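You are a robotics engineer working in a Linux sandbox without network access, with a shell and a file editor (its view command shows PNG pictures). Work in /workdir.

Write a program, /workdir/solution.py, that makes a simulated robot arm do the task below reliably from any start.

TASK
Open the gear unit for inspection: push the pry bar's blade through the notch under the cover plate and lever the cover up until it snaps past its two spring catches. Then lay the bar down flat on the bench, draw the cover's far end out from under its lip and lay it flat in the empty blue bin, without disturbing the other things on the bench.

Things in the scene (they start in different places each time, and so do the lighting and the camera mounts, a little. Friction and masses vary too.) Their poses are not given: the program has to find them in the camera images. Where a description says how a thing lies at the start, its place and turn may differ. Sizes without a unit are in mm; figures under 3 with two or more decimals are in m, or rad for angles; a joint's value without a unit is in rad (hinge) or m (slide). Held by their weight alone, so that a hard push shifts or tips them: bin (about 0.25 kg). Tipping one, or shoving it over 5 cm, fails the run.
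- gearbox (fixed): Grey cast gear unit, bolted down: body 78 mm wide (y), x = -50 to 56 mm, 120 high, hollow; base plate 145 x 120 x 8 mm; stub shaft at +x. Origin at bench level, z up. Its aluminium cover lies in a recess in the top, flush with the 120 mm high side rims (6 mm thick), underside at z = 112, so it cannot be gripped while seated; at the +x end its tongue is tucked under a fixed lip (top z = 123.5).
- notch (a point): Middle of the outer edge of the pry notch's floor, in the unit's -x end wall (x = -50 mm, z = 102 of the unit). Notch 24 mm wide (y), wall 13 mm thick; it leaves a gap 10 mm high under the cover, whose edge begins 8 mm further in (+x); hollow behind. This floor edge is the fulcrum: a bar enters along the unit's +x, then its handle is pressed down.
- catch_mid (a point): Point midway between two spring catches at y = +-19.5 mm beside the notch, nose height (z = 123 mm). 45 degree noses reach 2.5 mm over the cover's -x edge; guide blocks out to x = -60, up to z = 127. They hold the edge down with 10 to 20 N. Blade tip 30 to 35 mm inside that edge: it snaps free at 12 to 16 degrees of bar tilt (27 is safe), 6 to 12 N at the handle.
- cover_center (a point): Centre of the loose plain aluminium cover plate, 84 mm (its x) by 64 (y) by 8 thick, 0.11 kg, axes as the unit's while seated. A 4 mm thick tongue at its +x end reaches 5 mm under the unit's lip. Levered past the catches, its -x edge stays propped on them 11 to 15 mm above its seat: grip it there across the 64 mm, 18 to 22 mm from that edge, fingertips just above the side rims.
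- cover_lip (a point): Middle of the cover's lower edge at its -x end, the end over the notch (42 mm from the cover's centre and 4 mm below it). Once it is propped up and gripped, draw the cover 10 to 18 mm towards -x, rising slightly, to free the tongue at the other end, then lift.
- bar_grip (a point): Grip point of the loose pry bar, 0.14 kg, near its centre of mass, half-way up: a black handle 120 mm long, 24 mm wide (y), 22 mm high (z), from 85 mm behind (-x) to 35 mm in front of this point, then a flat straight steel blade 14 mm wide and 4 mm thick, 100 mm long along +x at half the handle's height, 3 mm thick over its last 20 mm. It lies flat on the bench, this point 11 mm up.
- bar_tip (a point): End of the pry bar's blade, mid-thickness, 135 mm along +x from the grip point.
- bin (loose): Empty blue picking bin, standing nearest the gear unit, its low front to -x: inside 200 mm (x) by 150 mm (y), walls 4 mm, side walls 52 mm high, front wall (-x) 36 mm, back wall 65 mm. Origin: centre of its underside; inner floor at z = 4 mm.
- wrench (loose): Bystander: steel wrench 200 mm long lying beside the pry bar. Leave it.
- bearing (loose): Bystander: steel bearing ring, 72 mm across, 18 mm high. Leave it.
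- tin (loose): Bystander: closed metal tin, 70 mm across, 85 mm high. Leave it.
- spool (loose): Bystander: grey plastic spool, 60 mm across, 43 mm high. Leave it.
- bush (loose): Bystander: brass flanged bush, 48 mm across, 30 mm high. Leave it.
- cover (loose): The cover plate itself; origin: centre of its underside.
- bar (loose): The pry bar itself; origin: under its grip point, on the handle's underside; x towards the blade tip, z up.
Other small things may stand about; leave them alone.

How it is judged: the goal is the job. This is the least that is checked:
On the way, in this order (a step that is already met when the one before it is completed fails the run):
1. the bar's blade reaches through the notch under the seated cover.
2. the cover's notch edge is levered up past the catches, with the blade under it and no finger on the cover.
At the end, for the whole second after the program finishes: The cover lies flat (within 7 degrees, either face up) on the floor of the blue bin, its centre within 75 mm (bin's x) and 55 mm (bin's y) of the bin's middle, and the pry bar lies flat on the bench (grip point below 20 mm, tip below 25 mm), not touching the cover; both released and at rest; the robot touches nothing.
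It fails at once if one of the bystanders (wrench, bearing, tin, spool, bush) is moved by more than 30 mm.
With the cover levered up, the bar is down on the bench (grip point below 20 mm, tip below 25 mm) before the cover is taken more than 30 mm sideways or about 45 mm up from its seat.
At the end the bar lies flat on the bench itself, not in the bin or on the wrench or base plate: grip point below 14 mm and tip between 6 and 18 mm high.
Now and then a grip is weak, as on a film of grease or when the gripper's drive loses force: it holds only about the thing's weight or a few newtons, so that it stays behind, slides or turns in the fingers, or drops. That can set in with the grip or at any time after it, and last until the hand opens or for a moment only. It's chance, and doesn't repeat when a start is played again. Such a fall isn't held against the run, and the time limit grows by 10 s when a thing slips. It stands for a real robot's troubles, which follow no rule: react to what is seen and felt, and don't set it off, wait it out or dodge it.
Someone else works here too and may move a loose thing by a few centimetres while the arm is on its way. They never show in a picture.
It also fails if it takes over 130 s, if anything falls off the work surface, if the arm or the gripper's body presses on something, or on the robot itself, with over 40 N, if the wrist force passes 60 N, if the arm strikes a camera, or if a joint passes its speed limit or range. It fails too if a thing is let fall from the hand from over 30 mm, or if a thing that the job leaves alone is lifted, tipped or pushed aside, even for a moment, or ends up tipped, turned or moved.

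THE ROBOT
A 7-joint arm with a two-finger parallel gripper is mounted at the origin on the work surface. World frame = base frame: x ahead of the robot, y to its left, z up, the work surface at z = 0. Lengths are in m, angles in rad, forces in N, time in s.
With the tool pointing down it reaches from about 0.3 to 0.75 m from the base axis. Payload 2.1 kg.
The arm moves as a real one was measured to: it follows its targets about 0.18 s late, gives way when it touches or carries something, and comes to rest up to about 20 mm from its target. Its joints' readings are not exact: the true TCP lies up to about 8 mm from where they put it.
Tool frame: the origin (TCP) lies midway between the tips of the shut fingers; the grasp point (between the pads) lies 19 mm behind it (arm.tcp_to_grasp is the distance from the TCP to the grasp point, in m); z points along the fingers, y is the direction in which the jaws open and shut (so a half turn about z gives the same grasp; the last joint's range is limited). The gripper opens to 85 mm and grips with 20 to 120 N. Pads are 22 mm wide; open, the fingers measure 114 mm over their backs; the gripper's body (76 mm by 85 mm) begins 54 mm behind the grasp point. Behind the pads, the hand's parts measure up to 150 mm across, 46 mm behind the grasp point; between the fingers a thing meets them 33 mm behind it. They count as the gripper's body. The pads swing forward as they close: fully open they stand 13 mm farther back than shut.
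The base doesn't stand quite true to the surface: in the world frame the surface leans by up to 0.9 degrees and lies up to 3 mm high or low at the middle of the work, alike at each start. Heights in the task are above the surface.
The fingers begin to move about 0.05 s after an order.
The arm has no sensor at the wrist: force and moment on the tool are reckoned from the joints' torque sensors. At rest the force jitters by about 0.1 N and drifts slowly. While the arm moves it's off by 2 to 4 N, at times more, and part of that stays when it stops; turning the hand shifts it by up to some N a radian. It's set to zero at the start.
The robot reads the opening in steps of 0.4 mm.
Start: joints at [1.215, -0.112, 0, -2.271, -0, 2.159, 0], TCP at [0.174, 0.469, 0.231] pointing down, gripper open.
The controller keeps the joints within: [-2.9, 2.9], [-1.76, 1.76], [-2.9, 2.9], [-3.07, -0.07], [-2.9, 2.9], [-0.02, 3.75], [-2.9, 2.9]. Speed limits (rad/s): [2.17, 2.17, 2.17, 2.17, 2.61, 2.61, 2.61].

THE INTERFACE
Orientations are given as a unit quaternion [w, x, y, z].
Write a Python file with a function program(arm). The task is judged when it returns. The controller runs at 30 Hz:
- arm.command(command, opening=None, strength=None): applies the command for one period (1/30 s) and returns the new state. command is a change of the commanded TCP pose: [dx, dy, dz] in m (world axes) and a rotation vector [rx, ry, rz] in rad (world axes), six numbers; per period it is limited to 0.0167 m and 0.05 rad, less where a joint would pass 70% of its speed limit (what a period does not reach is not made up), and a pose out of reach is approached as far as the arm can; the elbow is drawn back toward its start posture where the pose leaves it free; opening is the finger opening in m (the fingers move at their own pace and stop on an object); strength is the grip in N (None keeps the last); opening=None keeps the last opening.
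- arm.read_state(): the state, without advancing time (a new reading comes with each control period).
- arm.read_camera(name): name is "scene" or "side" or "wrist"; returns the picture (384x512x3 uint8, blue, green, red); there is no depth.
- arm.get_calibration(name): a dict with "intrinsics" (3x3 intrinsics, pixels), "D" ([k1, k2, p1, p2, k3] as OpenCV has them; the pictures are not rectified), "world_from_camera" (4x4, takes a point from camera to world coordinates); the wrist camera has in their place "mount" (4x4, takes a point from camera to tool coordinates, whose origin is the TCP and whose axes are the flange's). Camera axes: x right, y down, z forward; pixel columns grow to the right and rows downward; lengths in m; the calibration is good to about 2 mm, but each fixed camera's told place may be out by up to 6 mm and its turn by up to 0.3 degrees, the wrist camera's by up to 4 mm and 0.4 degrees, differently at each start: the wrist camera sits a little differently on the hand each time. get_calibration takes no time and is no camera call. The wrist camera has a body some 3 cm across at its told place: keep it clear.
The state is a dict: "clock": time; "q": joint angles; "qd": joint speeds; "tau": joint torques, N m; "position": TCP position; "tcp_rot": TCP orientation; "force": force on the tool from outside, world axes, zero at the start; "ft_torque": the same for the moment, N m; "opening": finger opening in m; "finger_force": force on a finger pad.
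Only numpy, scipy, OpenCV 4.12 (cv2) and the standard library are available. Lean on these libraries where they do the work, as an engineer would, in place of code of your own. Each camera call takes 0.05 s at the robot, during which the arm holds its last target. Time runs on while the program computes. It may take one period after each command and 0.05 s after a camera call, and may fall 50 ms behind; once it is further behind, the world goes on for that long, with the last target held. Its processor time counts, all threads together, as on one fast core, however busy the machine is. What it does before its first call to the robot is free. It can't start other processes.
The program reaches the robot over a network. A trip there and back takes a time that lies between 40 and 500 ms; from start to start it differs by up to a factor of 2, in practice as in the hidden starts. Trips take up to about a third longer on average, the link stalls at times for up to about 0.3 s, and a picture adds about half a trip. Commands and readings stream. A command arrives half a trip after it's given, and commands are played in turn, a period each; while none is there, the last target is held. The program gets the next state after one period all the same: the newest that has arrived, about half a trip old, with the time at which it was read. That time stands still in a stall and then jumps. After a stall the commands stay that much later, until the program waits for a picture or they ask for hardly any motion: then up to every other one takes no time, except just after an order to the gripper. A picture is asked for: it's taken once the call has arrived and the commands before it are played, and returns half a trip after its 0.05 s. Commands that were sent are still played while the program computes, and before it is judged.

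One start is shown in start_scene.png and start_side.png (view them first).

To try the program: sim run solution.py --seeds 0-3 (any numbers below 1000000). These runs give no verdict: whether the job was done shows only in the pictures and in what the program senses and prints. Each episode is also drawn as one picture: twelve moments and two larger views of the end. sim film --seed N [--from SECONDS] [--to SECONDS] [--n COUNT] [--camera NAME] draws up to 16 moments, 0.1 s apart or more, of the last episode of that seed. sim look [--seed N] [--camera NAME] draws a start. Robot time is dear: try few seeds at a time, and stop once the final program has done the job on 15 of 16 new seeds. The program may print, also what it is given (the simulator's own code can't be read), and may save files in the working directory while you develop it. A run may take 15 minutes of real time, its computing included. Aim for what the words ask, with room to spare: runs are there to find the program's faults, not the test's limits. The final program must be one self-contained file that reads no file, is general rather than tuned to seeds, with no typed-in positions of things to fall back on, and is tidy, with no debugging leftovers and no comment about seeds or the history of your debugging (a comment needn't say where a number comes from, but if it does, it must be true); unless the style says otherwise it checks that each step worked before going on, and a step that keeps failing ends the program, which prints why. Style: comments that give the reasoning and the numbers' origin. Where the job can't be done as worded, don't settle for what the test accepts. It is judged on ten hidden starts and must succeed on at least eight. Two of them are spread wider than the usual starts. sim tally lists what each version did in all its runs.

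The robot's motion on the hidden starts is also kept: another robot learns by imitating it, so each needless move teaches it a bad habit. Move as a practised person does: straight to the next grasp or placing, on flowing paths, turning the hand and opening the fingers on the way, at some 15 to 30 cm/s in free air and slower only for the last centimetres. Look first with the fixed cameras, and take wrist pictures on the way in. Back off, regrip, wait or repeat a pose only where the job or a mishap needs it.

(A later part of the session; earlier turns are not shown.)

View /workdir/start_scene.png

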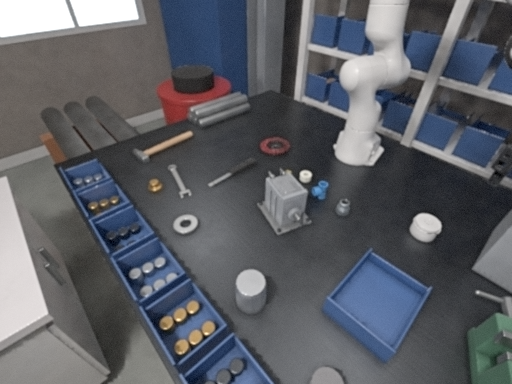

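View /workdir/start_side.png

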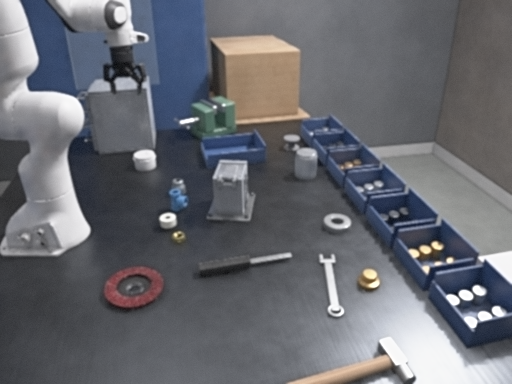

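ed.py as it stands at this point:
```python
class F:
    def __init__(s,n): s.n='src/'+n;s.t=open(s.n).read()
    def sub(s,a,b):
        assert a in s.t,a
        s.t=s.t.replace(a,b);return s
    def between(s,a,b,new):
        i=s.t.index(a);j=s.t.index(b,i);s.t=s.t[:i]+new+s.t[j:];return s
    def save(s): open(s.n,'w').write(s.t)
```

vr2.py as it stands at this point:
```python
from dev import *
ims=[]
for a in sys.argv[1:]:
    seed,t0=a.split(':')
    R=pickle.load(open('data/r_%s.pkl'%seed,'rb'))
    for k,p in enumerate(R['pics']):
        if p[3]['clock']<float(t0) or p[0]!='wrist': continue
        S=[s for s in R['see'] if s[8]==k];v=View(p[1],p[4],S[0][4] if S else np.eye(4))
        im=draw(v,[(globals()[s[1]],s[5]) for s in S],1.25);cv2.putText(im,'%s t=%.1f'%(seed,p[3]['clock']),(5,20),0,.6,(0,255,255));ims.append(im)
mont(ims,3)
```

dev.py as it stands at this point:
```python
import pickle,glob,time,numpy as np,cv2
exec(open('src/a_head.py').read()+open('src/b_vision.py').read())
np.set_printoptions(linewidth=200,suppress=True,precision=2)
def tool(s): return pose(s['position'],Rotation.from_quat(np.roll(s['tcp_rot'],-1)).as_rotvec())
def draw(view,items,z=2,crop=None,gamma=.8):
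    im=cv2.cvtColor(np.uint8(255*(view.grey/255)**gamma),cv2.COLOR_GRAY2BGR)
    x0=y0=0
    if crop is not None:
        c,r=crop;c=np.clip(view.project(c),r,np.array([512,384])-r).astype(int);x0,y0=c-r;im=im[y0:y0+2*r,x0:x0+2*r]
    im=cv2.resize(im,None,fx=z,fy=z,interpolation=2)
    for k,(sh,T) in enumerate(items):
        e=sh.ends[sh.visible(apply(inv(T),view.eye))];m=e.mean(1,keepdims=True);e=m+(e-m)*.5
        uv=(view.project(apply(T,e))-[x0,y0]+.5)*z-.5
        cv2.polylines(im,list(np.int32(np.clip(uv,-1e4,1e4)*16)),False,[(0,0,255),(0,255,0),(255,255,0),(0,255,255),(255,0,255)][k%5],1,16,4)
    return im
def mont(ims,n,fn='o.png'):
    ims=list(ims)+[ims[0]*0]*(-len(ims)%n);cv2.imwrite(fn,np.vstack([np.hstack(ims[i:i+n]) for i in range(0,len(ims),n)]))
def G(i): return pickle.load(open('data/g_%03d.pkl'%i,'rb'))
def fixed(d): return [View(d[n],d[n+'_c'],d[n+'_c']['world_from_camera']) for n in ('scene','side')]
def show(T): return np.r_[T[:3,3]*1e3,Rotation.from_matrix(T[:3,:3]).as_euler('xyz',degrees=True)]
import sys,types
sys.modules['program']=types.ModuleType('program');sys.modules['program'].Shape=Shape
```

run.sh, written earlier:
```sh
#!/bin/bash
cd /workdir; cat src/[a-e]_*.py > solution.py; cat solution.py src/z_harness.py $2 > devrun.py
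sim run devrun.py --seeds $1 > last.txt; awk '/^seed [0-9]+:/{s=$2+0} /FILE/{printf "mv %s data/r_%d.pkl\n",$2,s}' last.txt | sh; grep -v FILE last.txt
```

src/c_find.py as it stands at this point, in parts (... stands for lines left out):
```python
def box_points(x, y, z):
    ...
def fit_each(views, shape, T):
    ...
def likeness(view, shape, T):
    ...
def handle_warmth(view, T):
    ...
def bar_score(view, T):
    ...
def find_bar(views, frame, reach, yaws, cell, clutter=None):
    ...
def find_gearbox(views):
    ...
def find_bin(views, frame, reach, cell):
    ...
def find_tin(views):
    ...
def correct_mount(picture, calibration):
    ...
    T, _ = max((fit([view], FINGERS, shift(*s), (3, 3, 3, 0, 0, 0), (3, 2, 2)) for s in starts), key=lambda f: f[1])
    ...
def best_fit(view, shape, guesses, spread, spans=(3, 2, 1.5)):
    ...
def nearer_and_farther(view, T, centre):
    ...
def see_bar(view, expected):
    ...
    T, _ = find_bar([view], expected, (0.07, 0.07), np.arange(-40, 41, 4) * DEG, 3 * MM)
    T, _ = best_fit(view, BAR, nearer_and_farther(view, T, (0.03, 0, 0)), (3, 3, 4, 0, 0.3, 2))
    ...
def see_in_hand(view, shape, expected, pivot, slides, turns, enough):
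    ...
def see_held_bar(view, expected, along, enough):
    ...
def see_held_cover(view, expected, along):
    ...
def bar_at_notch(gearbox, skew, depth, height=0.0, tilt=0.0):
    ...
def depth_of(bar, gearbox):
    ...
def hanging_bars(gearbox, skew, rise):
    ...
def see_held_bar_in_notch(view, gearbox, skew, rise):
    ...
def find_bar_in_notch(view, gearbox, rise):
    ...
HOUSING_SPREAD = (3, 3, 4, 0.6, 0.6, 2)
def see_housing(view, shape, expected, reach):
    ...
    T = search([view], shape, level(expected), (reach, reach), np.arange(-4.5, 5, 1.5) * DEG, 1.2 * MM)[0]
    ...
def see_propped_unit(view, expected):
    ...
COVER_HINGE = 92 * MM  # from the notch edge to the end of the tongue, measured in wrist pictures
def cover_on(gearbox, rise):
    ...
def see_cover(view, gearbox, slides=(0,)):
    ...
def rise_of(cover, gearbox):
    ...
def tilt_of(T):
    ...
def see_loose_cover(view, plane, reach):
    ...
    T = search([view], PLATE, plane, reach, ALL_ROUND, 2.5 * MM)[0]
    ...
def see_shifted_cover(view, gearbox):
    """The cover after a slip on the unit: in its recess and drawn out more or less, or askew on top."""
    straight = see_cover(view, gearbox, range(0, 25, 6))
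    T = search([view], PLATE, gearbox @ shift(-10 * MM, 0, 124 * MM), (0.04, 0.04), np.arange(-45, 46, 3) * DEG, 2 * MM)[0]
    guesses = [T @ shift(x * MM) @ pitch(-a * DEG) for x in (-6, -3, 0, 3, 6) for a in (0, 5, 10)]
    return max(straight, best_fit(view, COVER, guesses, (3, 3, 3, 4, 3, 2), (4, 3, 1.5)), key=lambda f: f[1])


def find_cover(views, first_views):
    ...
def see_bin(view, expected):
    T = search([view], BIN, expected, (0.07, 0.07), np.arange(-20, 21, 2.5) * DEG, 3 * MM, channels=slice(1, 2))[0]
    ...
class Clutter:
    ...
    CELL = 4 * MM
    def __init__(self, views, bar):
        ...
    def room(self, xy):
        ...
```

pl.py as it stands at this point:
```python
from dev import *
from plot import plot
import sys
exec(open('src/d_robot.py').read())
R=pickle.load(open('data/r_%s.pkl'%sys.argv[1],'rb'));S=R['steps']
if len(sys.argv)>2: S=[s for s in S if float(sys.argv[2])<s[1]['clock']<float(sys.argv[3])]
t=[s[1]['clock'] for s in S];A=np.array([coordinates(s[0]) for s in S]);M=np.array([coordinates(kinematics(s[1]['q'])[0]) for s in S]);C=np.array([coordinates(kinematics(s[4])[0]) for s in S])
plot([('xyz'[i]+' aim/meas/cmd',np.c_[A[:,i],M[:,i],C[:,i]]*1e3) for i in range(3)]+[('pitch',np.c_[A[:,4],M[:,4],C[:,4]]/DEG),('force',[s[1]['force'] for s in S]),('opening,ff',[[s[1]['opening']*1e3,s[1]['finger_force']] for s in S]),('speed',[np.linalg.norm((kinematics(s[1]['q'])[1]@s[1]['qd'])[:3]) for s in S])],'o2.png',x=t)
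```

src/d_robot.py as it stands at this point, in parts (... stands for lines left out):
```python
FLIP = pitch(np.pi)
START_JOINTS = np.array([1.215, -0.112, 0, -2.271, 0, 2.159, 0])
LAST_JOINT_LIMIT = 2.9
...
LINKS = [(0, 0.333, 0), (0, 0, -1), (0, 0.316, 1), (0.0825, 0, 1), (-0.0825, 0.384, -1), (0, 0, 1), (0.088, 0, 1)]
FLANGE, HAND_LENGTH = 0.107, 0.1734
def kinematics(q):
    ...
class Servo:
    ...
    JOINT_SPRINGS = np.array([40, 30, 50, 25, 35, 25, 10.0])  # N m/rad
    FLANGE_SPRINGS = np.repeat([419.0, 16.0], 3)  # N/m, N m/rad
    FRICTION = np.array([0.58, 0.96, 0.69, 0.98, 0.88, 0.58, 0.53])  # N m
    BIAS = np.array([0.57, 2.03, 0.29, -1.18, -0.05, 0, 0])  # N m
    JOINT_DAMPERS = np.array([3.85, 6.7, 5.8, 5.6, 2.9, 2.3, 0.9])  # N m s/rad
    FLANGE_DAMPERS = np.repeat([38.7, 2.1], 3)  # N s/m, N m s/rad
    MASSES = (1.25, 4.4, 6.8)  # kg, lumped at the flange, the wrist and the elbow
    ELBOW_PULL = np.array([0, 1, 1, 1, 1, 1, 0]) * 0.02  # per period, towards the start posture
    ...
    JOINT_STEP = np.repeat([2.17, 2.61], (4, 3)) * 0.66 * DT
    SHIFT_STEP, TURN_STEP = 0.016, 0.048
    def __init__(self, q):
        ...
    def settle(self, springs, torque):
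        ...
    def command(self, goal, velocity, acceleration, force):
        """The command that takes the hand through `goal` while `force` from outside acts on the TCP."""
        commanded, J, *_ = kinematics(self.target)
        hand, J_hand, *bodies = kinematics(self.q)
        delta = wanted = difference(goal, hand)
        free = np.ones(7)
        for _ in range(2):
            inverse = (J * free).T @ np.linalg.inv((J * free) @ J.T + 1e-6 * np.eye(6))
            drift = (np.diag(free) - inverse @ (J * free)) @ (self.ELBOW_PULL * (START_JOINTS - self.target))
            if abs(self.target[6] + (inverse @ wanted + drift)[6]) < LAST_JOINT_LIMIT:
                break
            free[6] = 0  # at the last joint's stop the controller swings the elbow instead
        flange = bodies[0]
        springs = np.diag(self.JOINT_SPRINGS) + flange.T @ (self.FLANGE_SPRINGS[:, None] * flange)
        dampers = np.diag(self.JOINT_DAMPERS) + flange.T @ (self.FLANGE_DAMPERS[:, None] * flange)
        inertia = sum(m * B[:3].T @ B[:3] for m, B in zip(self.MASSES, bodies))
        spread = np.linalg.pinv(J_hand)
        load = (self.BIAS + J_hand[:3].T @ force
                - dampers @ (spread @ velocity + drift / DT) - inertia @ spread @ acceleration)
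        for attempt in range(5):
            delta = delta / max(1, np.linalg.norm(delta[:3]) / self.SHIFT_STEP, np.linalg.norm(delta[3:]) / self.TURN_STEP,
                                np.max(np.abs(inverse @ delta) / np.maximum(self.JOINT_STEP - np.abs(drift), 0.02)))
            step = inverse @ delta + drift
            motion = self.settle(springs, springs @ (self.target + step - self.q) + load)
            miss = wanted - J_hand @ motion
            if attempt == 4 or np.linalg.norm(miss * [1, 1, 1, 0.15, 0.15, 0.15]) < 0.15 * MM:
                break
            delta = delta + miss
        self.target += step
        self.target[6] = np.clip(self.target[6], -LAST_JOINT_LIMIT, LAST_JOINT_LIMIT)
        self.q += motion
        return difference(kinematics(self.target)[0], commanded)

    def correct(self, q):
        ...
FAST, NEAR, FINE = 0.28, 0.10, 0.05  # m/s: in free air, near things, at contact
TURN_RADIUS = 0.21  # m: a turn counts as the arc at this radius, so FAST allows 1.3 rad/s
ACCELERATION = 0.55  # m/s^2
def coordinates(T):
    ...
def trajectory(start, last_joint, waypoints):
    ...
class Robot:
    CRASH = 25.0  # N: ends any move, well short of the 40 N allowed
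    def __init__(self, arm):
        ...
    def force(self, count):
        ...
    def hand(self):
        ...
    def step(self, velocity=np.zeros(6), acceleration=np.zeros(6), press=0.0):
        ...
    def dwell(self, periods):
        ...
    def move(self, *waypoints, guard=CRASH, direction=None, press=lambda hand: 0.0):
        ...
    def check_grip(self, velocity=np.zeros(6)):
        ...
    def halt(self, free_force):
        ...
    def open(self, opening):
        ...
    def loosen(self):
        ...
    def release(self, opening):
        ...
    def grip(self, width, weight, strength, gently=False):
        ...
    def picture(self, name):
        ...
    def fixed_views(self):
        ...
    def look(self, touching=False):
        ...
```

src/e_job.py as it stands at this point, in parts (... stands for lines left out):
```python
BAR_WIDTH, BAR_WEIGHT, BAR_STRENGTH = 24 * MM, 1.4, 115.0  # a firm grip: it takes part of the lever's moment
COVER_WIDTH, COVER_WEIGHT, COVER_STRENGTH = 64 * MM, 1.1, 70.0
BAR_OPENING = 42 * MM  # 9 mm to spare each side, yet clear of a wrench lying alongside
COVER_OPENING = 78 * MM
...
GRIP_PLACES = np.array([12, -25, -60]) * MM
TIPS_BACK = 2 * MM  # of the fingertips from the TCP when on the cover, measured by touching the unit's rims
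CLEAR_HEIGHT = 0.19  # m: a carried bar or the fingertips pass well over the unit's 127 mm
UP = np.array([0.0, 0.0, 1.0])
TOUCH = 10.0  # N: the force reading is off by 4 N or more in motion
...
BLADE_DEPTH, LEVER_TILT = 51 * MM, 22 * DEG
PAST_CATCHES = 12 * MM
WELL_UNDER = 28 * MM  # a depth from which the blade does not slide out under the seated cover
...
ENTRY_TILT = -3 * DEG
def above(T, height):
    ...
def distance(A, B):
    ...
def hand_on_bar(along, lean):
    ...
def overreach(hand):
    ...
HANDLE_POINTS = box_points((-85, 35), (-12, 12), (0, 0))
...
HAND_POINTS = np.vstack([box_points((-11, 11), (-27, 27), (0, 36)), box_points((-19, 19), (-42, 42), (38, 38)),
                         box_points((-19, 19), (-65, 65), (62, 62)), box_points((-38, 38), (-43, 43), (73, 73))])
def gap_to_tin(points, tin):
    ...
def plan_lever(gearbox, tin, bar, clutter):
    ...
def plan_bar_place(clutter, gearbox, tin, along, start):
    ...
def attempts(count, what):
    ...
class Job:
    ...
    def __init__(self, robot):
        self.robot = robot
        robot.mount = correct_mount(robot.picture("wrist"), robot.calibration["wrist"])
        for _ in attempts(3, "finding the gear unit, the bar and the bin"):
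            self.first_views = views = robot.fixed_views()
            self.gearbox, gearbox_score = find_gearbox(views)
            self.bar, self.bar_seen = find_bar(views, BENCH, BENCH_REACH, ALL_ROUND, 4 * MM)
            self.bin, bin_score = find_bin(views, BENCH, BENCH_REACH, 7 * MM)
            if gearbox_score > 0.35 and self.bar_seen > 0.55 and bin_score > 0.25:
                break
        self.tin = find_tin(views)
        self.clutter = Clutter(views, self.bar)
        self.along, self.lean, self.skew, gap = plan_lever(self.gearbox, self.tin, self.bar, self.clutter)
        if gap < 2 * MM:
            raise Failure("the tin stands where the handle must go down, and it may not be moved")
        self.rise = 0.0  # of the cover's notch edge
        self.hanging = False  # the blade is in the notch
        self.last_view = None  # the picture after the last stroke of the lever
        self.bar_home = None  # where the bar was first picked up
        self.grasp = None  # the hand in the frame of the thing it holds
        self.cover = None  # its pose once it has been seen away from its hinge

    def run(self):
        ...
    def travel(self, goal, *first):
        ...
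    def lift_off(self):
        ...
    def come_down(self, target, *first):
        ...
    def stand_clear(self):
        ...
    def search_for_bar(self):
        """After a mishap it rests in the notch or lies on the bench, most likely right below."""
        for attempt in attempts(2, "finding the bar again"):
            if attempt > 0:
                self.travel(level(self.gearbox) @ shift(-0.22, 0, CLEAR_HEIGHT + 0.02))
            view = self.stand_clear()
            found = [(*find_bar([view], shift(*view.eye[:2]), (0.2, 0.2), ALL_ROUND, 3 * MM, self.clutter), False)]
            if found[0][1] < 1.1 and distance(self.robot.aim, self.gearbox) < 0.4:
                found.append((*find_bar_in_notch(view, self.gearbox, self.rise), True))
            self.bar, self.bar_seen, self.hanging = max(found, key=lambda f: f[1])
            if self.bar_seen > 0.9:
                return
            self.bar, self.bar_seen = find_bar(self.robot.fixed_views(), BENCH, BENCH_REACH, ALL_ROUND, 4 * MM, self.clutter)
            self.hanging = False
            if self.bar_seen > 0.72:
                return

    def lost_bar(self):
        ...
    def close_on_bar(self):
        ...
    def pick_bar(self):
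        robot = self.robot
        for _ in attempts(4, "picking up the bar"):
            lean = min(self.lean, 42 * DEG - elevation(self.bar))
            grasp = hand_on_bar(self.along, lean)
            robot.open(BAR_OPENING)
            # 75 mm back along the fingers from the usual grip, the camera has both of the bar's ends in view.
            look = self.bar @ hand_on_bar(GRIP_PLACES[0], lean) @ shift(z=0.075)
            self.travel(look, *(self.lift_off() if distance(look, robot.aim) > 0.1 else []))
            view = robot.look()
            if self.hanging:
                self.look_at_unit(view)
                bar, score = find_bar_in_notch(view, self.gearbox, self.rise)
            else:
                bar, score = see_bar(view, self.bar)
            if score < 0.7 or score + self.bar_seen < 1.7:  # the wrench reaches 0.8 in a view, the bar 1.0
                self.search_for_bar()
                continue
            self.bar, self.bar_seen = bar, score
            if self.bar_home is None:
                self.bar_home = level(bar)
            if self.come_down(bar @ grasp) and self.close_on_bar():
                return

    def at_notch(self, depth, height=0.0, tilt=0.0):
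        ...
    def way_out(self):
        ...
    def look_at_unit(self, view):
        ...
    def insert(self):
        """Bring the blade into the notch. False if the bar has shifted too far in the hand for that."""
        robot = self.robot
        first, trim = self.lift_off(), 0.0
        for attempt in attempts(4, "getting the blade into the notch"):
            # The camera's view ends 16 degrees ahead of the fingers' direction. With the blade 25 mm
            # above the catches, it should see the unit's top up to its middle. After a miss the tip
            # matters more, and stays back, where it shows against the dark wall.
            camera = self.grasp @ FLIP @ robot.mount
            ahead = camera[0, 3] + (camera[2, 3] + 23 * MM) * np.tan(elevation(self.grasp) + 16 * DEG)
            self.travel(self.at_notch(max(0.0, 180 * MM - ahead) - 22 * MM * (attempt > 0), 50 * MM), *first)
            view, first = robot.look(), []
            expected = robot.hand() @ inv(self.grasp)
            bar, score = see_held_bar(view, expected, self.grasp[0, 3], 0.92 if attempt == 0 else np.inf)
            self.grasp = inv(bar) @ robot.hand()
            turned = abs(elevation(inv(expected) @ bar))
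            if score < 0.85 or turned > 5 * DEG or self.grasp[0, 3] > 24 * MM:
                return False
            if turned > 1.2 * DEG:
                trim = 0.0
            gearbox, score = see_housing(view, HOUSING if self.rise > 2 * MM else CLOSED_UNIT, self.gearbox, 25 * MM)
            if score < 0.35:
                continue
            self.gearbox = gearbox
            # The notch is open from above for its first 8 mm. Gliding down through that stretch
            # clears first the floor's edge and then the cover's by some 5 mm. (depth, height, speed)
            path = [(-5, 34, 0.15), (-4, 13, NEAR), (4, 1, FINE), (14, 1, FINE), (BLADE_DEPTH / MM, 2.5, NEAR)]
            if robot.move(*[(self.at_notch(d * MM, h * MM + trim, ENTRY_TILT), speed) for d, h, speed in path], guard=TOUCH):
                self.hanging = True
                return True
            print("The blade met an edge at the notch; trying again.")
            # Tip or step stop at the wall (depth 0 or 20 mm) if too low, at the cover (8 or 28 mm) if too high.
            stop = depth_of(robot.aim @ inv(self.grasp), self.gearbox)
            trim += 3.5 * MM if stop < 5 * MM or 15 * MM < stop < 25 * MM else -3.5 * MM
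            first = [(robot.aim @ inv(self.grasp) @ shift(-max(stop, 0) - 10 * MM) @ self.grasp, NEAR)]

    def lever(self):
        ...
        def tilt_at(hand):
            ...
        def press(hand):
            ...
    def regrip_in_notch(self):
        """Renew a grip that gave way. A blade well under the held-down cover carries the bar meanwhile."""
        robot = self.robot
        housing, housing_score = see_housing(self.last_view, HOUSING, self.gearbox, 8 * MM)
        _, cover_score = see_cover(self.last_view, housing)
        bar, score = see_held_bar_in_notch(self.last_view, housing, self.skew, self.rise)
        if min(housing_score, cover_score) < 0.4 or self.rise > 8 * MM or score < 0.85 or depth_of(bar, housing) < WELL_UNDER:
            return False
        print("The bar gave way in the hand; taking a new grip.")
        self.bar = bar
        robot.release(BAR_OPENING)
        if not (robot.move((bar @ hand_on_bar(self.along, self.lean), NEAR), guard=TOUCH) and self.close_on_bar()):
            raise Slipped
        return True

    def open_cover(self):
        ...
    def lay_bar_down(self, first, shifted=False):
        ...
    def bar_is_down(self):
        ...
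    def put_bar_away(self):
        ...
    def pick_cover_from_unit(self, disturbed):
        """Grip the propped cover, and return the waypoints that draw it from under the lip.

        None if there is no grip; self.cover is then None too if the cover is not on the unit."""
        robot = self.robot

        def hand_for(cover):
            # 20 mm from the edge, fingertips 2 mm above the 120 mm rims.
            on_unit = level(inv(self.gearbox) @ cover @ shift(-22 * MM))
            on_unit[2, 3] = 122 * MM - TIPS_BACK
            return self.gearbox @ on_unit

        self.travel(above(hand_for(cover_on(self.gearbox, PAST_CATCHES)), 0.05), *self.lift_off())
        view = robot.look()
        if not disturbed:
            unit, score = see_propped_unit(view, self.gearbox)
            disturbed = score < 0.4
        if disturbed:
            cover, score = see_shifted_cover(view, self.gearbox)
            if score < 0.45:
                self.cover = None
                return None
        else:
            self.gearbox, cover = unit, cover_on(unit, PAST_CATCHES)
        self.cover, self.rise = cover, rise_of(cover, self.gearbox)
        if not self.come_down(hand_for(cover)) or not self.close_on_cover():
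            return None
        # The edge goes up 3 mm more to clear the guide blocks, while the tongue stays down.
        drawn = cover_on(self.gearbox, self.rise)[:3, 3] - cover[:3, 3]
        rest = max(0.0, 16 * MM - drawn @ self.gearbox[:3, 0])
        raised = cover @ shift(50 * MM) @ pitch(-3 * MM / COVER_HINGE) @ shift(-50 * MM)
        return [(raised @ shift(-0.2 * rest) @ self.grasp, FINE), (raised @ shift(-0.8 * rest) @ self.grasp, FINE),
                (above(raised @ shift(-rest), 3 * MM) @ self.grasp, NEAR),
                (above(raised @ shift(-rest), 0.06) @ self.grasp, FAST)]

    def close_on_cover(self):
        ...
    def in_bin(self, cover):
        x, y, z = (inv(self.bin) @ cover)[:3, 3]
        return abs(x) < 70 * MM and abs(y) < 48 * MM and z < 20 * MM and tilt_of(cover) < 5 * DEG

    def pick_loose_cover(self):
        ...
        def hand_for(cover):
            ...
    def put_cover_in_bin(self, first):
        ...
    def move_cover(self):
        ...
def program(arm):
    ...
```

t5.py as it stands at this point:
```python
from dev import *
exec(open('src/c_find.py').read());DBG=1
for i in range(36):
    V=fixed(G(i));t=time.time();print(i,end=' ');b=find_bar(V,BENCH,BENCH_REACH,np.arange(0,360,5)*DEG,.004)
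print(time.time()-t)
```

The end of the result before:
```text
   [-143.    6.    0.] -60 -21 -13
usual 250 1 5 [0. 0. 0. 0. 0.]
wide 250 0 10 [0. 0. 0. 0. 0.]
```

```bash
cd /workdir; cat > e1.py <<'E'
from ed import F
f=F('c_find.py')
f.sub("    T = search([view], PLATE, gearbox @ shift(-10 * MM, 0, 124 * MM), (0.04, 0.04), np.arange(-45, 46, 3) * DEG, 2 * MM)[0]\n",
"    top = gearbox @ shift(-10 * MM, 0, 124 * MM)\n    T = search([view], PLATE, top, (0.04, 0.04), np.arange(-45, 46, 3) * DEG, 2 * MM)[0]\n")
f.save()
f=F('d_robot.py')
f.sub('''            delta = delta / max(1, np.linalg.norm(delta[:3]) / self.SHIFT_STEP, np.linalg.norm(delta[3:]) / self.TURN_STEP,
''','''            delta = delta / max(1, np.linalg.norm(delta[:3]) / self.SHIFT_STEP,
                                np.linalg.norm(delta[3:]) / self.TURN_STEP,
''')
f.save()
f=F('e_job.py')
f.sub('''            self.bar, self.bar_seen = find_bar(self.robot.fixed_views(), BENCH, BENCH_REACH, ALL_ROUND, 4 * MM, self.clutter)
''','''            views = self.robot.fixed_views()
            self.bar, self.bar_seen = find_bar(views, BENCH, BENCH_REACH, ALL_ROUND, 4 * MM, self.clutter)
''')
f.sub('''            if robot.move(*[(self.at_notch(d * MM, h * MM + trim, ENTRY_TILT), speed) for d, h, speed in path], guard=TOUCH):
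''','''            glide = [(self.at_notch(d * MM, h * MM + trim, ENTRY_TILT), speed) for d, h, speed in path]
            if robot.move(*glide, guard=TOUCH):
''')
f.sub('''        if min(housing_score, cover_score) < 0.4 or self.rise > 8 * MM or score < 0.85 or depth_of(bar, housing) < WELL_UNDER:
''','''        clearly_seen = min(housing_score, cover_score) > 0.4 and score > 0.85
        if not clearly_seen or self.rise > 8 * MM or depth_of(bar, housing) < WELL_UNDER:
''')
f.sub("  # where the bar was first picked up","  # where the bar was first picked up")
f.sub("self.cover = None  # its pose once it has been seen away from its hinge","self.cover = None  # its pose when last seen; None before that, and while it is lost")
f.sub('''            lean = min(self.lean, 42 * DEG - elevation(self.bar))
''','''            lean = min(self.lean, 42 * DEG - elevation(self.bar))  # no further back than at the end of a stroke
''')
f.sub('''            if score < 0.85 or turned > 5 * DEG or self.grasp[0, 3] > 24 * MM:
''','''            if score < 0.85 or turned > 5 * DEG or self.grasp[0, 3] > 24 * MM:  # pads past the handle's front
''')
f.sub('''        x, y, z = (inv(self.bin) @ cover)[:3, 3]
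''','''        """Flat on the floor, inside the task's 75 and 55 mm and 7 degrees with a margin for the camera."""
        x, y, z = (inv(self.bin) @ cover)[:3, 3]
''')
f.sub('''        # The edge goes up 3 mm more to clear the guide blocks, while the tongue stays down.
''','''        # Draw it 16 mm in all (the task says 10 to 18). The edge goes up 3 mm more to clear the
        # guide blocks, while the tongue stays down.
''')
f.save()
E
python3 e1.py; sed -n 70,76p src/e_job.py
cat > inj_b.py <<'E'

_sh=see_housing;_c=[0]
def see_housing(v,s,e,r):
    T,sc=_sh(v,s,e,r);_c[0]+=1
    return (shift(z=__DZ__)@T if _c[0]==1 else T),sc
E
sed "s/__ARGS__/'put_cover_in_bin',48,0.02,10/" inj_t.py > inj_x.py; sed "s/__DZ__/-0.008/" inj_b.py >> inj_x.py; ./run.sh 21 inj_x.py | grep -v "look: off"
cat > inj_y.py <<'E'

_cb=Job.close_on_bar;_n=[0]
def _c2(self):
    r=_cb(self);_n[0]+=1
    if _n[0]==1:   # swivel the bar in a light grip by tilting the hand while it lies on the bench
        R=self.robot;R.order=(.0239,20);R.dwell(8);P=R.aim@shift(z=.009)@pitch(9*DEG)@shift(z=-.009);R.move((P,FINE));R.dwell(8);R.order=(0.,115);R.dwell(8)
    return r
Job.close_on_bar=_c2
E
./run.sh 22 inj_y.py | grep -v "look: off"
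```

```text
            for lean in np.array([18, 10, 2]) * DEG:
                grasp = hand_on_bar(along, lean)
                gap = min(handle_gap, gap_to_tin(apply(pressed @ grasp, HAND_POINTS), tin))
                stretch = overreach(pressed @ grasp) + overreach(bar @ grasp)
                cost = (abs(skew) / DEG + 7 * over_something + (GRIP_PLACES[0] - along) / (6 * MM) + (18 - lean / DEG) / 2
                        + 4 * max(0, 10 - gap / MM) + 3 * stretch / MM)
                options.append((cost, along, lean, skew, gap))
seed 21: ran (47.02 s, 1.38 s of it while the program computed)
  peaks (forces smoothed over 0.04 s; joint_speed as a share of its limit): {'wrist_N': 19.45, 'joint_speed': 0.34}
  printed:
      1.3 find_bar [626.6, -297.4, 0.0, -0.0, -0.0, 63.9] rel  s=1.09 506ms
    plan along 12 lean 18 skew 0 gap 223
      6.5 see_bar [625.9, -300.6, 0.7, -0.0, -0.0, 62.8] rel [-3.2, -0.8, 0.7, -0.0, -0.0, -1.1] s=1.29 67ms
     10.9 see_held_bar [596.9, -98.6, 143.7, 0.1, -0.1, 73.2] rel [0.0, 0.1, -0.1, -0.0, 0.0, -0.0] s=1.17 3ms
     10.9 see_housing [659.0, 76.0, 1.7, -0.5, 0.0, 71.7] rel [3.3, -7.2, 1.7, -0.5, 0.0, -1.6] s=0.67 23ms
    The blade met an edge at the notch; trying again.
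     14.2 see_held_bar [594.0, -117.6, 137.7, -0.5, 0.1, 71.7] rel [0.8, -0.0, -0.1, -0.0, 0.0, 0.0] s=1.27 89ms
     14.2 see_housing [658.8, 81.2, -6.5, -0.4, -0.0, 72.0] rel [4.9, 1.8, -0.2, 0.1, -0.1, 0.3] s=0.58 23ms
     17.9 see_housing [656.7, 79.0, 0.9, -0.2, 0.2, 72.1] rel [-2.7, 1.2, 7.5, 0.2, 0.3, 0.1] s=0.62 25ms
     17.9 see_cover [658.0, 81.3, 125.8, -0.1, 15.4, 72.2] rel [2.1, -0.9, 124.9, 0.1, 15.2, 0.1] s=0.54 26ms
          RISE 23.9
          lever True
     21.5 see_bar [545.0, -269.3, 2.9, 0.0, -0.0, 72.2] rel [-1.2, -1.8, 2.1, 0.0, -0.0, 0.2] s=1.26 68ms
     24.7 see_propped_unit [660.4, 76.5, -2.0, -0.3, 0.1, 71.9] rel [-4.0, -3.0, 4.5, 0.1, 0.1, -0.1] s=0.46 42ms
          RISE 12.0
    INJECT 0.02 27.7 [620.7, 83.1, 169.7, -0.1, 0.3, 74.2]
     29.6 see_bin [424.3, 405.6, 0.7, 0.0, 0.0, 1.7] rel [10.3, 1.3, 0.7, 0.0, 0.0, 1.7] s=0.71 12ms
     29.6 see_held_cover [414.2, 402.2, 134.0, 0.0, 27.9, 89.9] rel [-1.4, -0.1, -11.7, -0.0, 28.2, -0.0] s=0.40 131ms
    The cover has turned in the hand; laying it down over its low end.
     33.5 see_bin [433.0, 385.1, 0.9, 0.0, 0.0, 2.0] rel [8.1, -20.7, 0.2, -0.0, 0.0, 0.4] s=0.57 7ms
     33.5 see_held_cover [424.8, 413.6, 130.3, 0.1, 26.4, 91.7] rel [6.9, 0.2, -15.2, -0.1, 26.4, -0.1] s=0.51 130ms
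    The cover has turned in the hand; laying it down over its low end.
     37.8 see_loose_cover [440.1, 324.2, 7.6, 0.0, -0.4, -88.1] rel [-61.1, -5.0, 2.7, 0.0, -0.4, 179.9] s=0.97 27ms
     39.3 see_loose_cover [440.9, 324.8, 9.0, 0.0, -0.4, -88.3] rel [0.6, -0.8, 1.4, 0.0, -0.4, 179.8] s=1.15 23ms
    The cover slipped out of the hand.
     43.8 see_loose_cover [443.8, 335.4, 0.2, 0.0, -0.2, -90.8] rel [19.1, -135.2, 0.2, 0.0, -0.2, -90.8] s=0.92 39ms
     45.5 see_loose_cover [441.7, 340.9, 9.6, 0.0, 0.0, -91.3] rel [5.5, 2.2, 9.4, 0.0, 0.0, 179.6] s=1.19 94ms
    Done: the cover is in the bin and the bar on the bench.
seed 21 drawn, picture: /workdir/pics/film_84_21.png
1 run
seed 22: ran (39.69 s, 1.38 s of it while the program computed)
  peaks (forces smoothed over 0.04 s; joint_speed as a share of its limit): {'wrist_N': 19.92, 'joint_speed': 0.5}
  printed:
      1.4 find_bar [566.7, -274.7, 0.0, 0.0, 0.0, 104.3] rel  s=1.05 513ms
    plan along 12 lean 18 skew 0 gap 220
      6.8 see_bar [567.0, -286.3, 0.1, -0.0, 0.0, 103.4] rel [-11.2, 2.6, 0.1, -0.0, 0.0, -0.8] s=1.27 77ms
     13.2 see_held_bar [490.2, -27.5, 144.7, -0.0, -0.1, 97.7] rel [-0.2, 0.3, 0.1, -0.0, -0.0, 0.2] s=1.08 3ms
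     13.2 see_housing [473.5, 145.6, 1.6, -0.2, 0.0, 96.2] rel [-10.6, -4.1, 1.6, -0.2, 0.0, -1.4] s=0.68 23ms
    The blade met an edge at the notch; trying again.
     16.7 see_held_bar [496.1, -62.3, 146.5, -0.2, 3.7, 96.3] rel [-1.5, -0.1, 1.0, 0.0, 3.8, 0.1] s=1.20 90ms
     16.7 see_housing [473.0, 146.1, 0.9, -0.1, 0.0, 96.4] rel [0.5, 0.4, -0.7, 0.1, 0.0, 0.2] s=0.63 23ms
    The blade met an edge at the notch; trying again.
     20.2 see_held_bar [496.1, -61.0, 144.7, -0.1, 3.9, 96.3] rel [-1.3, -0.0, 1.0, -0.0, 3.9, -0.1] s=1.25 86ms
     20.2 see_housing [472.8, 145.9, 1.3, -0.1, 0.0, 96.3] rel [-0.2, 0.2, 0.4, 0.0, -0.0, -0.1] s=0.64 23ms
     24.0 see_housing [470.9, 147.6, 2.6, -0.0, -0.1, 96.7] rel [2.0, 1.7, 1.3, 0.1, -0.1, 0.4] s=0.67 25ms
     24.0 see_cover [471.2, 147.8, 123.2, 0.1, 10.4, 97.4] rel [0.4, -0.4, 120.6, 0.1, 10.5, 0.6] s=0.59 30ms
          RISE 16.2
          lever True
     27.5 see_bar [483.9, -94.4, 1.7, 0.0, -0.0, 81.1] rel [-1.3, -1.9, 1.6, 0.0, -0.0, -0.2] s=1.28 75ms
     30.3 see_propped_unit [476.7, 144.6, 1.4, -0.4, 0.0, 96.2] rel [-1.7, -3.8, 0.1, -0.3, 0.0, -0.0] s=0.54 43ms
          RISE 12.0
     34.7 see_bin [457.2, 386.1, 1.1, 0.0, -0.0, -6.7] rel [12.0, -5.6, 1.1, 0.0, -0.0, -1.2] s=0.67 7ms
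     34.7 see_held_cover [447.1, 396.2, 145.8, 0.1, -0.9, 84.5] rel [3.7, 0.3, 1.7, -0.0, -1.0, -0.1] s=0.74 132ms
     38.2 see_loose_cover [459.7, 389.4, 6.7, -0.1, 0.1, 83.7] rel [3.6, -2.1, 1.6, -0.1, 0.1, 0.5] s=1.09 23ms
    Done: the cover is in the bin and the bar on the bench.
seed 22 drawn, picture: /workdir/pics/film_85_22.png
1 run
```

```bash
cd /workdir; python3 vr2.py 21:29 22:13; python3 pl.py 21 27 47; sim film --seed 21 --from 27 --to 38 --n 16 --camera wrist
```

View /workdir/o.png

View /workdir/o2.png

```text
picture: /workdir/pics/part_3_21.png
```

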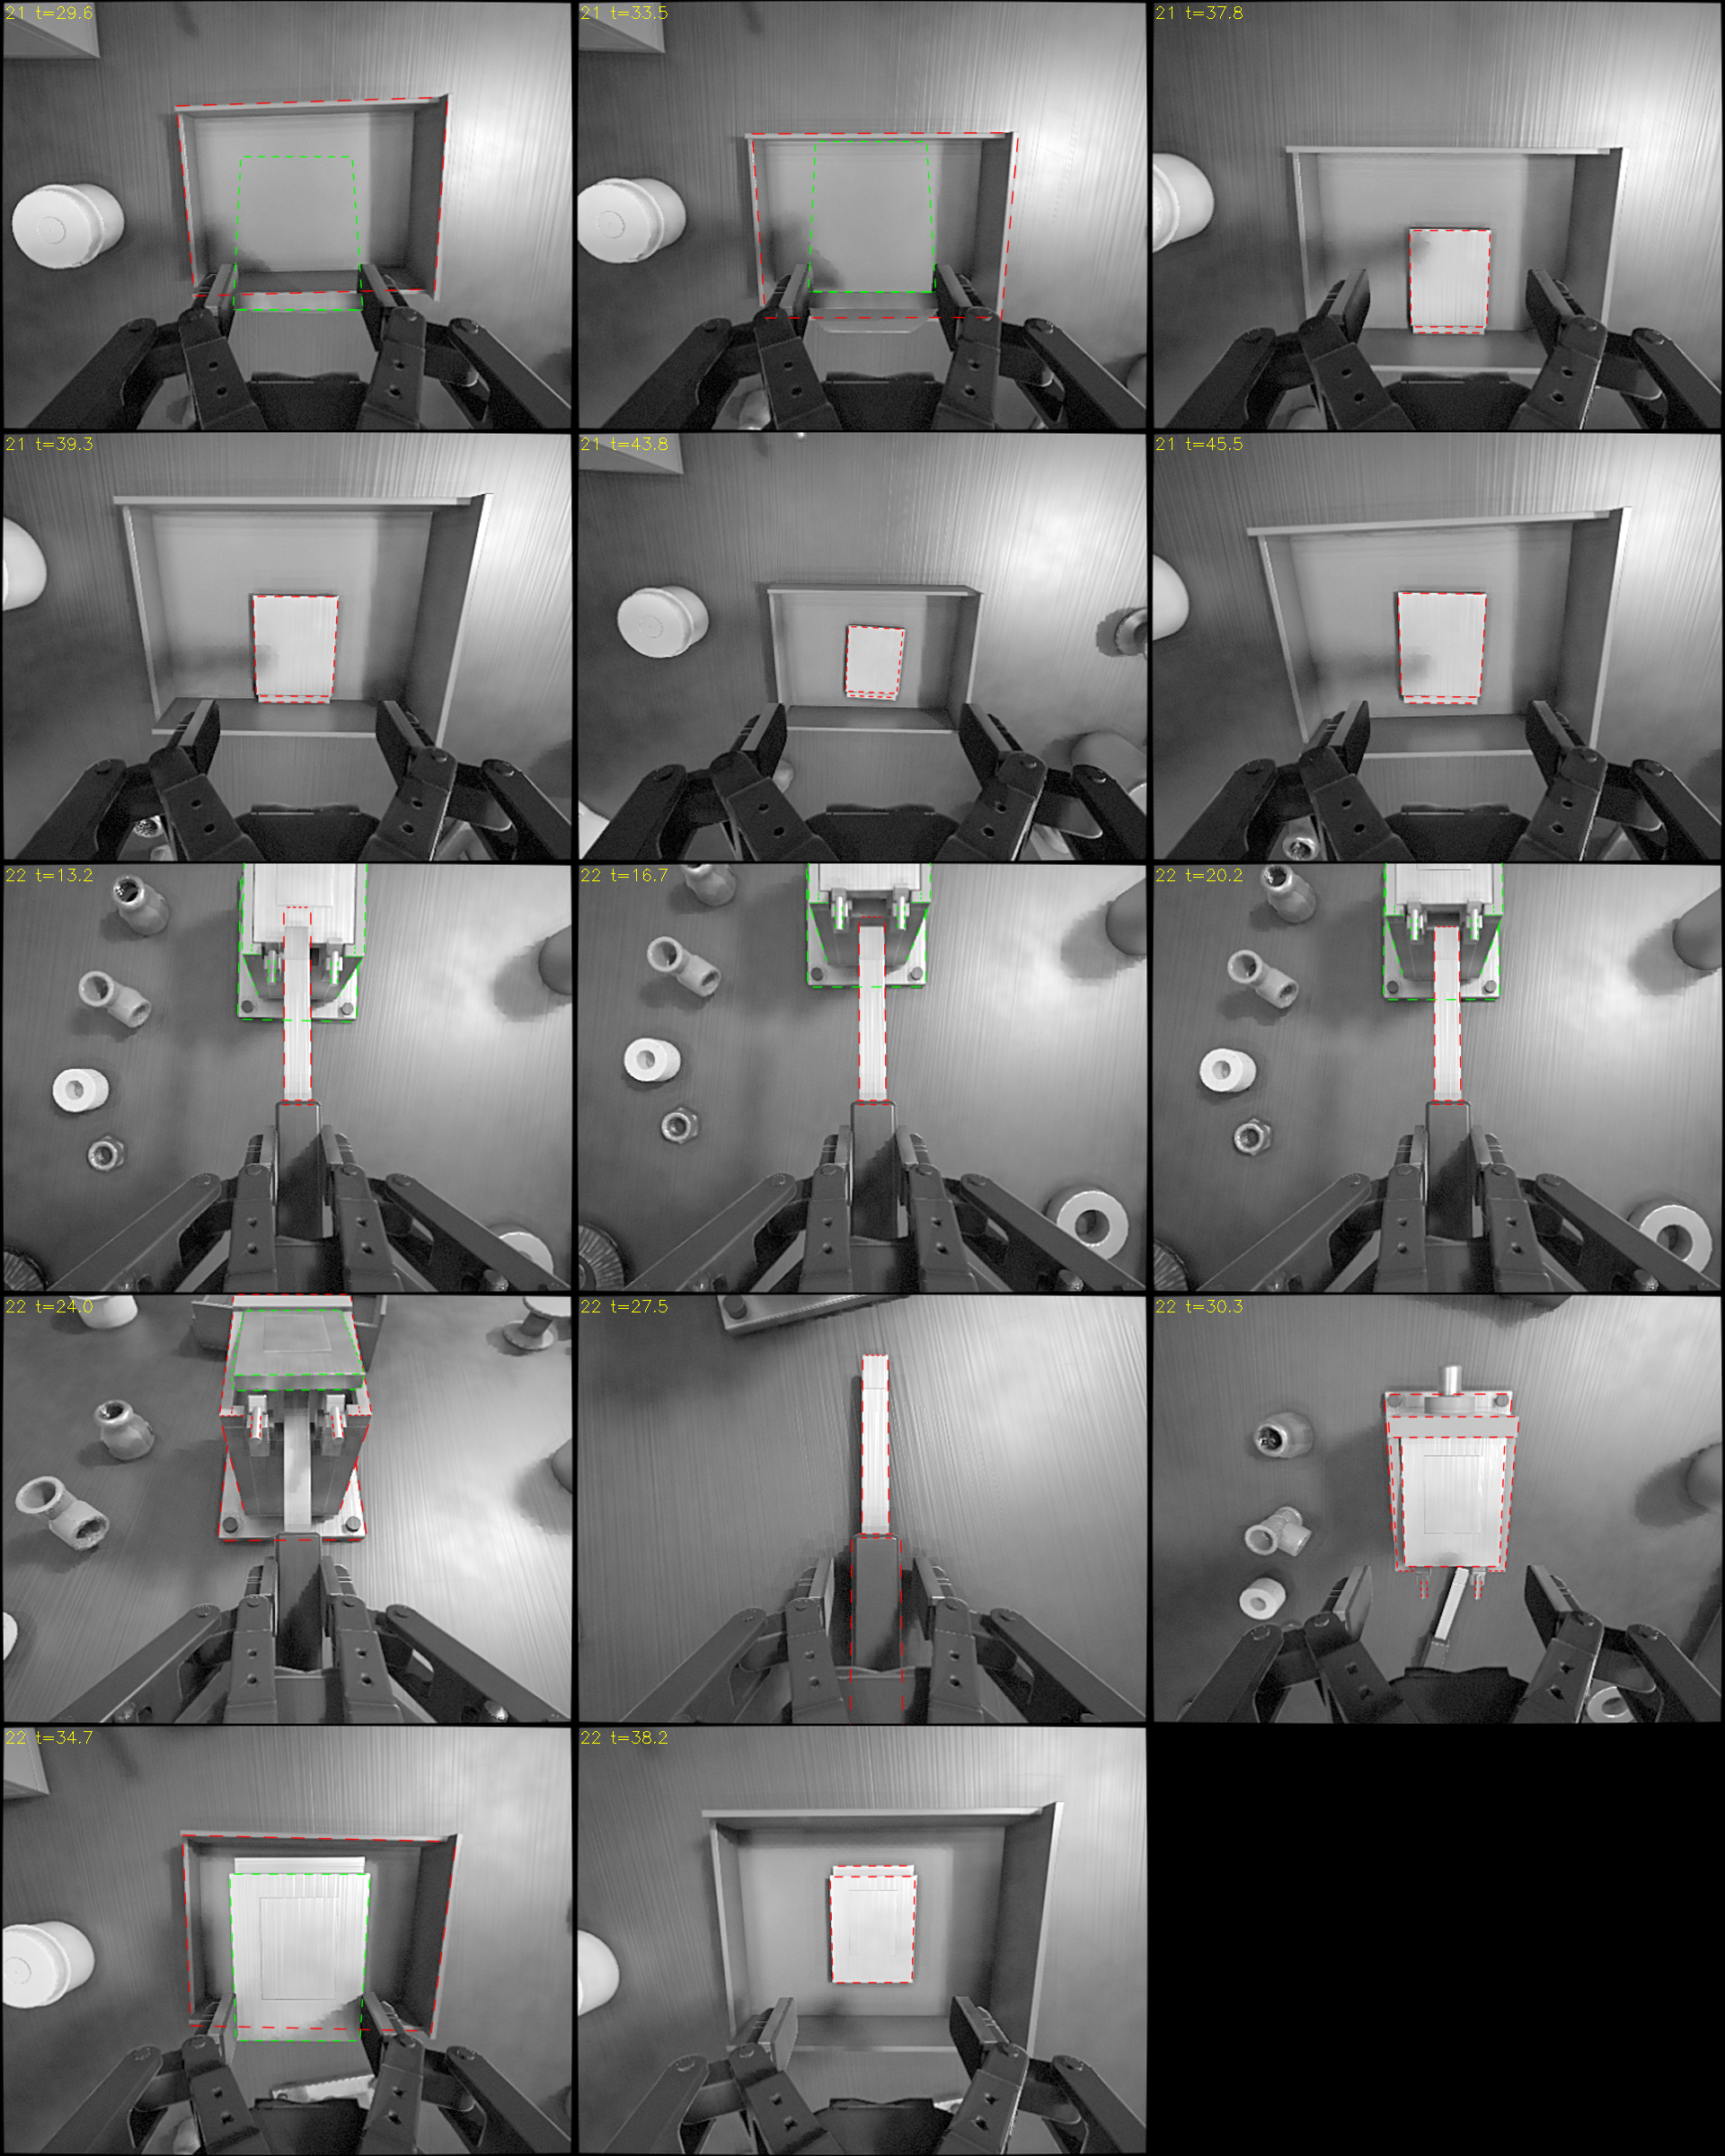

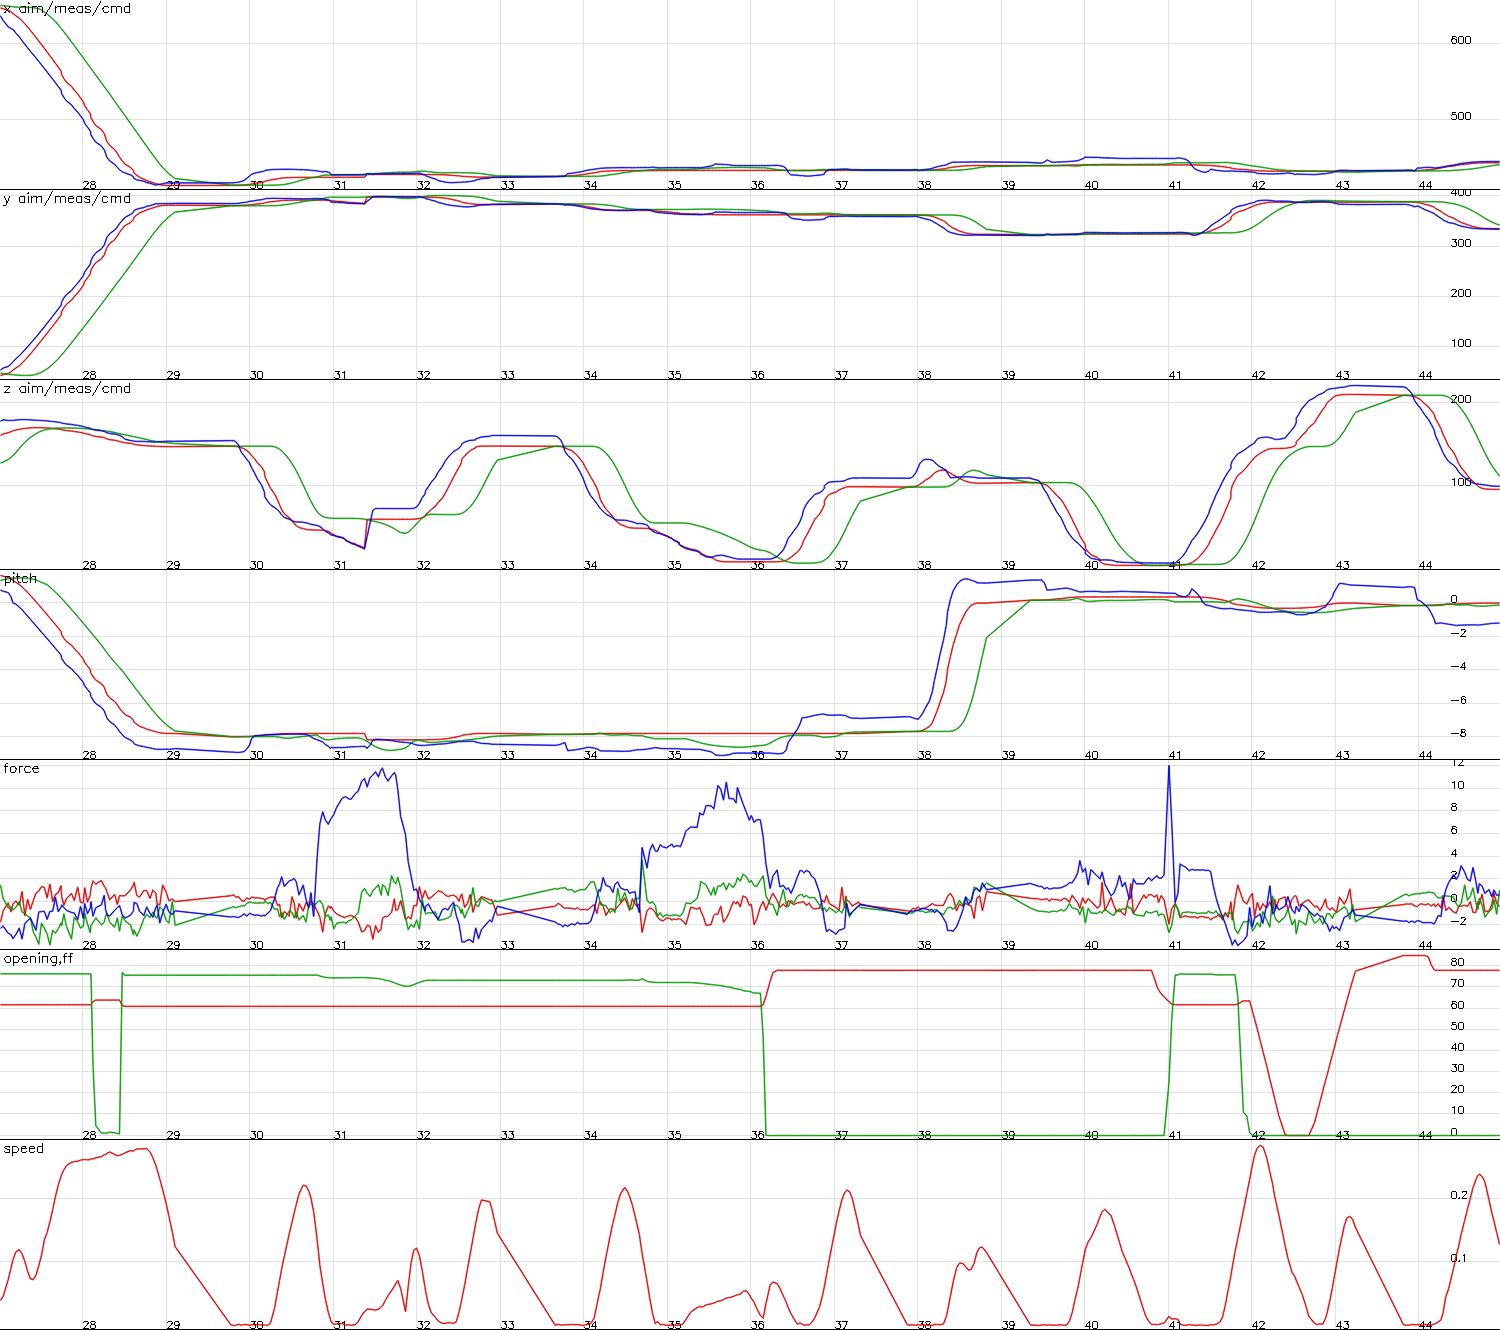

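```bash
cd /workdir; cat > t12.py <<'E'
from dev import *
exec(open('src/c_find.py').read())
TIP=Shape(cut([((135,-6,12.5),(135,6,12.5))],3))
for seed in [0,1,4,5,6,7,8,9,10,11,12,13,14,15,16,17,18,19,20,21,22,29]:
  R=pickle.load(open('data/r_%s.pkl'%seed,'rb'))
  for s in R['see']:
    p=R['pics'][s[8]]
    if s[0]=='see_held_bar':
        v=View(p[1],p[4],s[4]);E=s[7][0];st=best_fit(v,BLADE,[E],(2,1.5,1,.3,.4,1));w=measure_edges(v,TIP,st[0],1.5)
        pv=(.012,0,.015);g=[E@shift(*pv)@pitch(a*DEG)@shift(*-np.array(pv))@shift(x*MM) for x in range(-12,13,4) for a in np.arange(-12,13,2.)]
        T,sc=best_fit(v,BLADE,g,(3,1.5,1.5,.3,2,1),(4,2,1.5))
        print(seed,'bar steady %.2f tip %.2f | search %.2f'%(st[1],w[3].mean() if len(w[3]) else -1,sc),show(inv(E)@T)[[0,2,4]])
for seed in [0,9,12,13,14,16,19,21]:
  R=pickle.load(open('data/r_%s.pkl'%seed,'rb'))
  for s in R['see']:
    p=R['pics'][s[8]]
    if s[0]=='see_held_cover':
        v=View(p[1],p[4],s[4]);E=s[7][0];pv=np.array([-.022,0,.005])
        P=[apply(E@shift(*pv)@pitch(-a*DEG)@shift(*-pv),[(.048,y,.004) for y in(-.012,0,.012)]) for a in range(0,141,10)]
        print(seed,np.median(v.sample(v.project(np.array(P)))[...,1],1))
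E
python3 t12.py
```

```text
0 bar steady 1.13 tip 0.45 | search 1.18 [ 0.82  0.1  -0.39]
1 bar steady 1.01 tip -1.00 | search 1.01 [-0.01 -0.02  0.04]
4 bar steady 1.09 tip 0.55 | search 1.10 [ 0.98  0.06 -0.2 ]
5 bar steady 1.10 tip 0.25 | search 1.18 [ 0.17 -0.43 -1.93]
6 bar steady -0.20 tip 0.02 | search 0.80 [-12.37   1.83   3.36]
6 bar steady 1.04 tip 0.34 | search 1.10 [ 1.73 -0.66 -4.28]
7 bar steady 1.09 tip 0.59 | search 1.18 [-0.56 -0.53 -1.72]
8 bar steady 1.08 tip 0.29 | search 1.14 [ 1.12 -0.51 -1.44]
9 bar steady 1.05 tip 0.39 | search 1.13 [-0.44  0.18 -0.63]
10 bar steady 1.11 tip 0.42 | search 1.16 [ 1.76 -0.38 -1.95]
11 bar steady 0.91 tip 0.05 | search 1.05 [3.29 0.44 1.45]
12 bar steady 1.06 tip 0.77 | search 1.07 [ 1.64 -1.57 -8.02]
13 bar steady 1.02 tip 0.00 | search 1.12 [ 0.44 -0.73 -4.41]
14 bar steady 1.12 tip -1.00 | search 1.14 [-1.28  0.42  1.86]
15 bar steady 1.09 tip 0.20 | search 1.13 [-1.05  0.6   1.34]
16 bar steady 0.98 tip 0.24 | search 0.99 [ 1.45  0.04 -0.03]
17 bar steady 1.09 tip 0.62 | search 1.10 [-0.59 -0.08  0.24]
18 bar steady 1.10 tip 0.52 | search 1.10 [-0.57 -0.04  0.15]
19 bar steady 1.02 tip 0.60 | search 1.05 [ 0.19  0.12 -0.5 ]
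20 bar steady 1.03 tip 0.21 | search 1.07 [-0.91  0.45  1.92]
21 bar steady 1.17 tip 0.60 | search 1.22 [ 0.66 -0.14  0.57]
21 bar steady 1.27 tip 0.92 | search 1.26 [ 0.81 -0.04  0.12]
22 bar steady 1.08 tip 0.45 | search 1.11 [-4.53  1.71  6.03]
22 bar steady 1.09 tip 0.46 | search 1.20 [-1.47  0.97  3.84]
22 bar steady 1.13 tip 0.55 | search 1.25 [-1.34  0.93  3.84]
29 bar steady 1.05 tip 0.01 | search 1.14 [ 1.27 -1.39 -5.32]
0 [-0.04 -0.04 -0.04 -0.04 -0.04 -0.04 -0.04 -0.04 -0.04 -0.04 -0.04 -0.04 -0.04 -0.04  0.03]
9 [-0.03 -0.03 -0.03 -0.03 -0.04 -0.04 -0.04 -0.04 -0.04 -0.04 -0.04 -0.04 -0.04 -0.05 -0.05]
12 [-0.   -0.   -0.01 -0.   -0.   -0.   -0.   -0.   -0.   -0.   -0.   -0.   -0.   -0.    0.07]
13 [0.39 0.42 0.18 0.   0.01 0.01 0.01 0.01 0.01 0.03 0.64 0.82 0.91 0.09 0.08]
14 [0.03 0.03 0.02 0.02 0.02 0.02 0.02 0.03 0.03 0.02 0.02 0.02 0.02 0.02 0.02]
16 [0.61 0.5  0.05 0.02 0.01 0.01 0.01 0.01 0.01 0.03 0.42 0.47 0.58 0.32 0.04]
19 [0.04 0.03 0.03 0.03 0.03 0.03 0.03 0.03 0.03 0.02 0.02 0.02 0.02 0.   0.05]
21 [ 0.54  0.54  0.55  0.57  0.57  0.59  0.63  0.66  0.68  0.69  0.71  1.1   0.81 -0.04  0.04]
21 [0.8  0.63 0.55 0.54 0.56 0.6  0.64 0.67 0.68 0.7  0.67 0.7  0.59 0.08 0.  ]
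```

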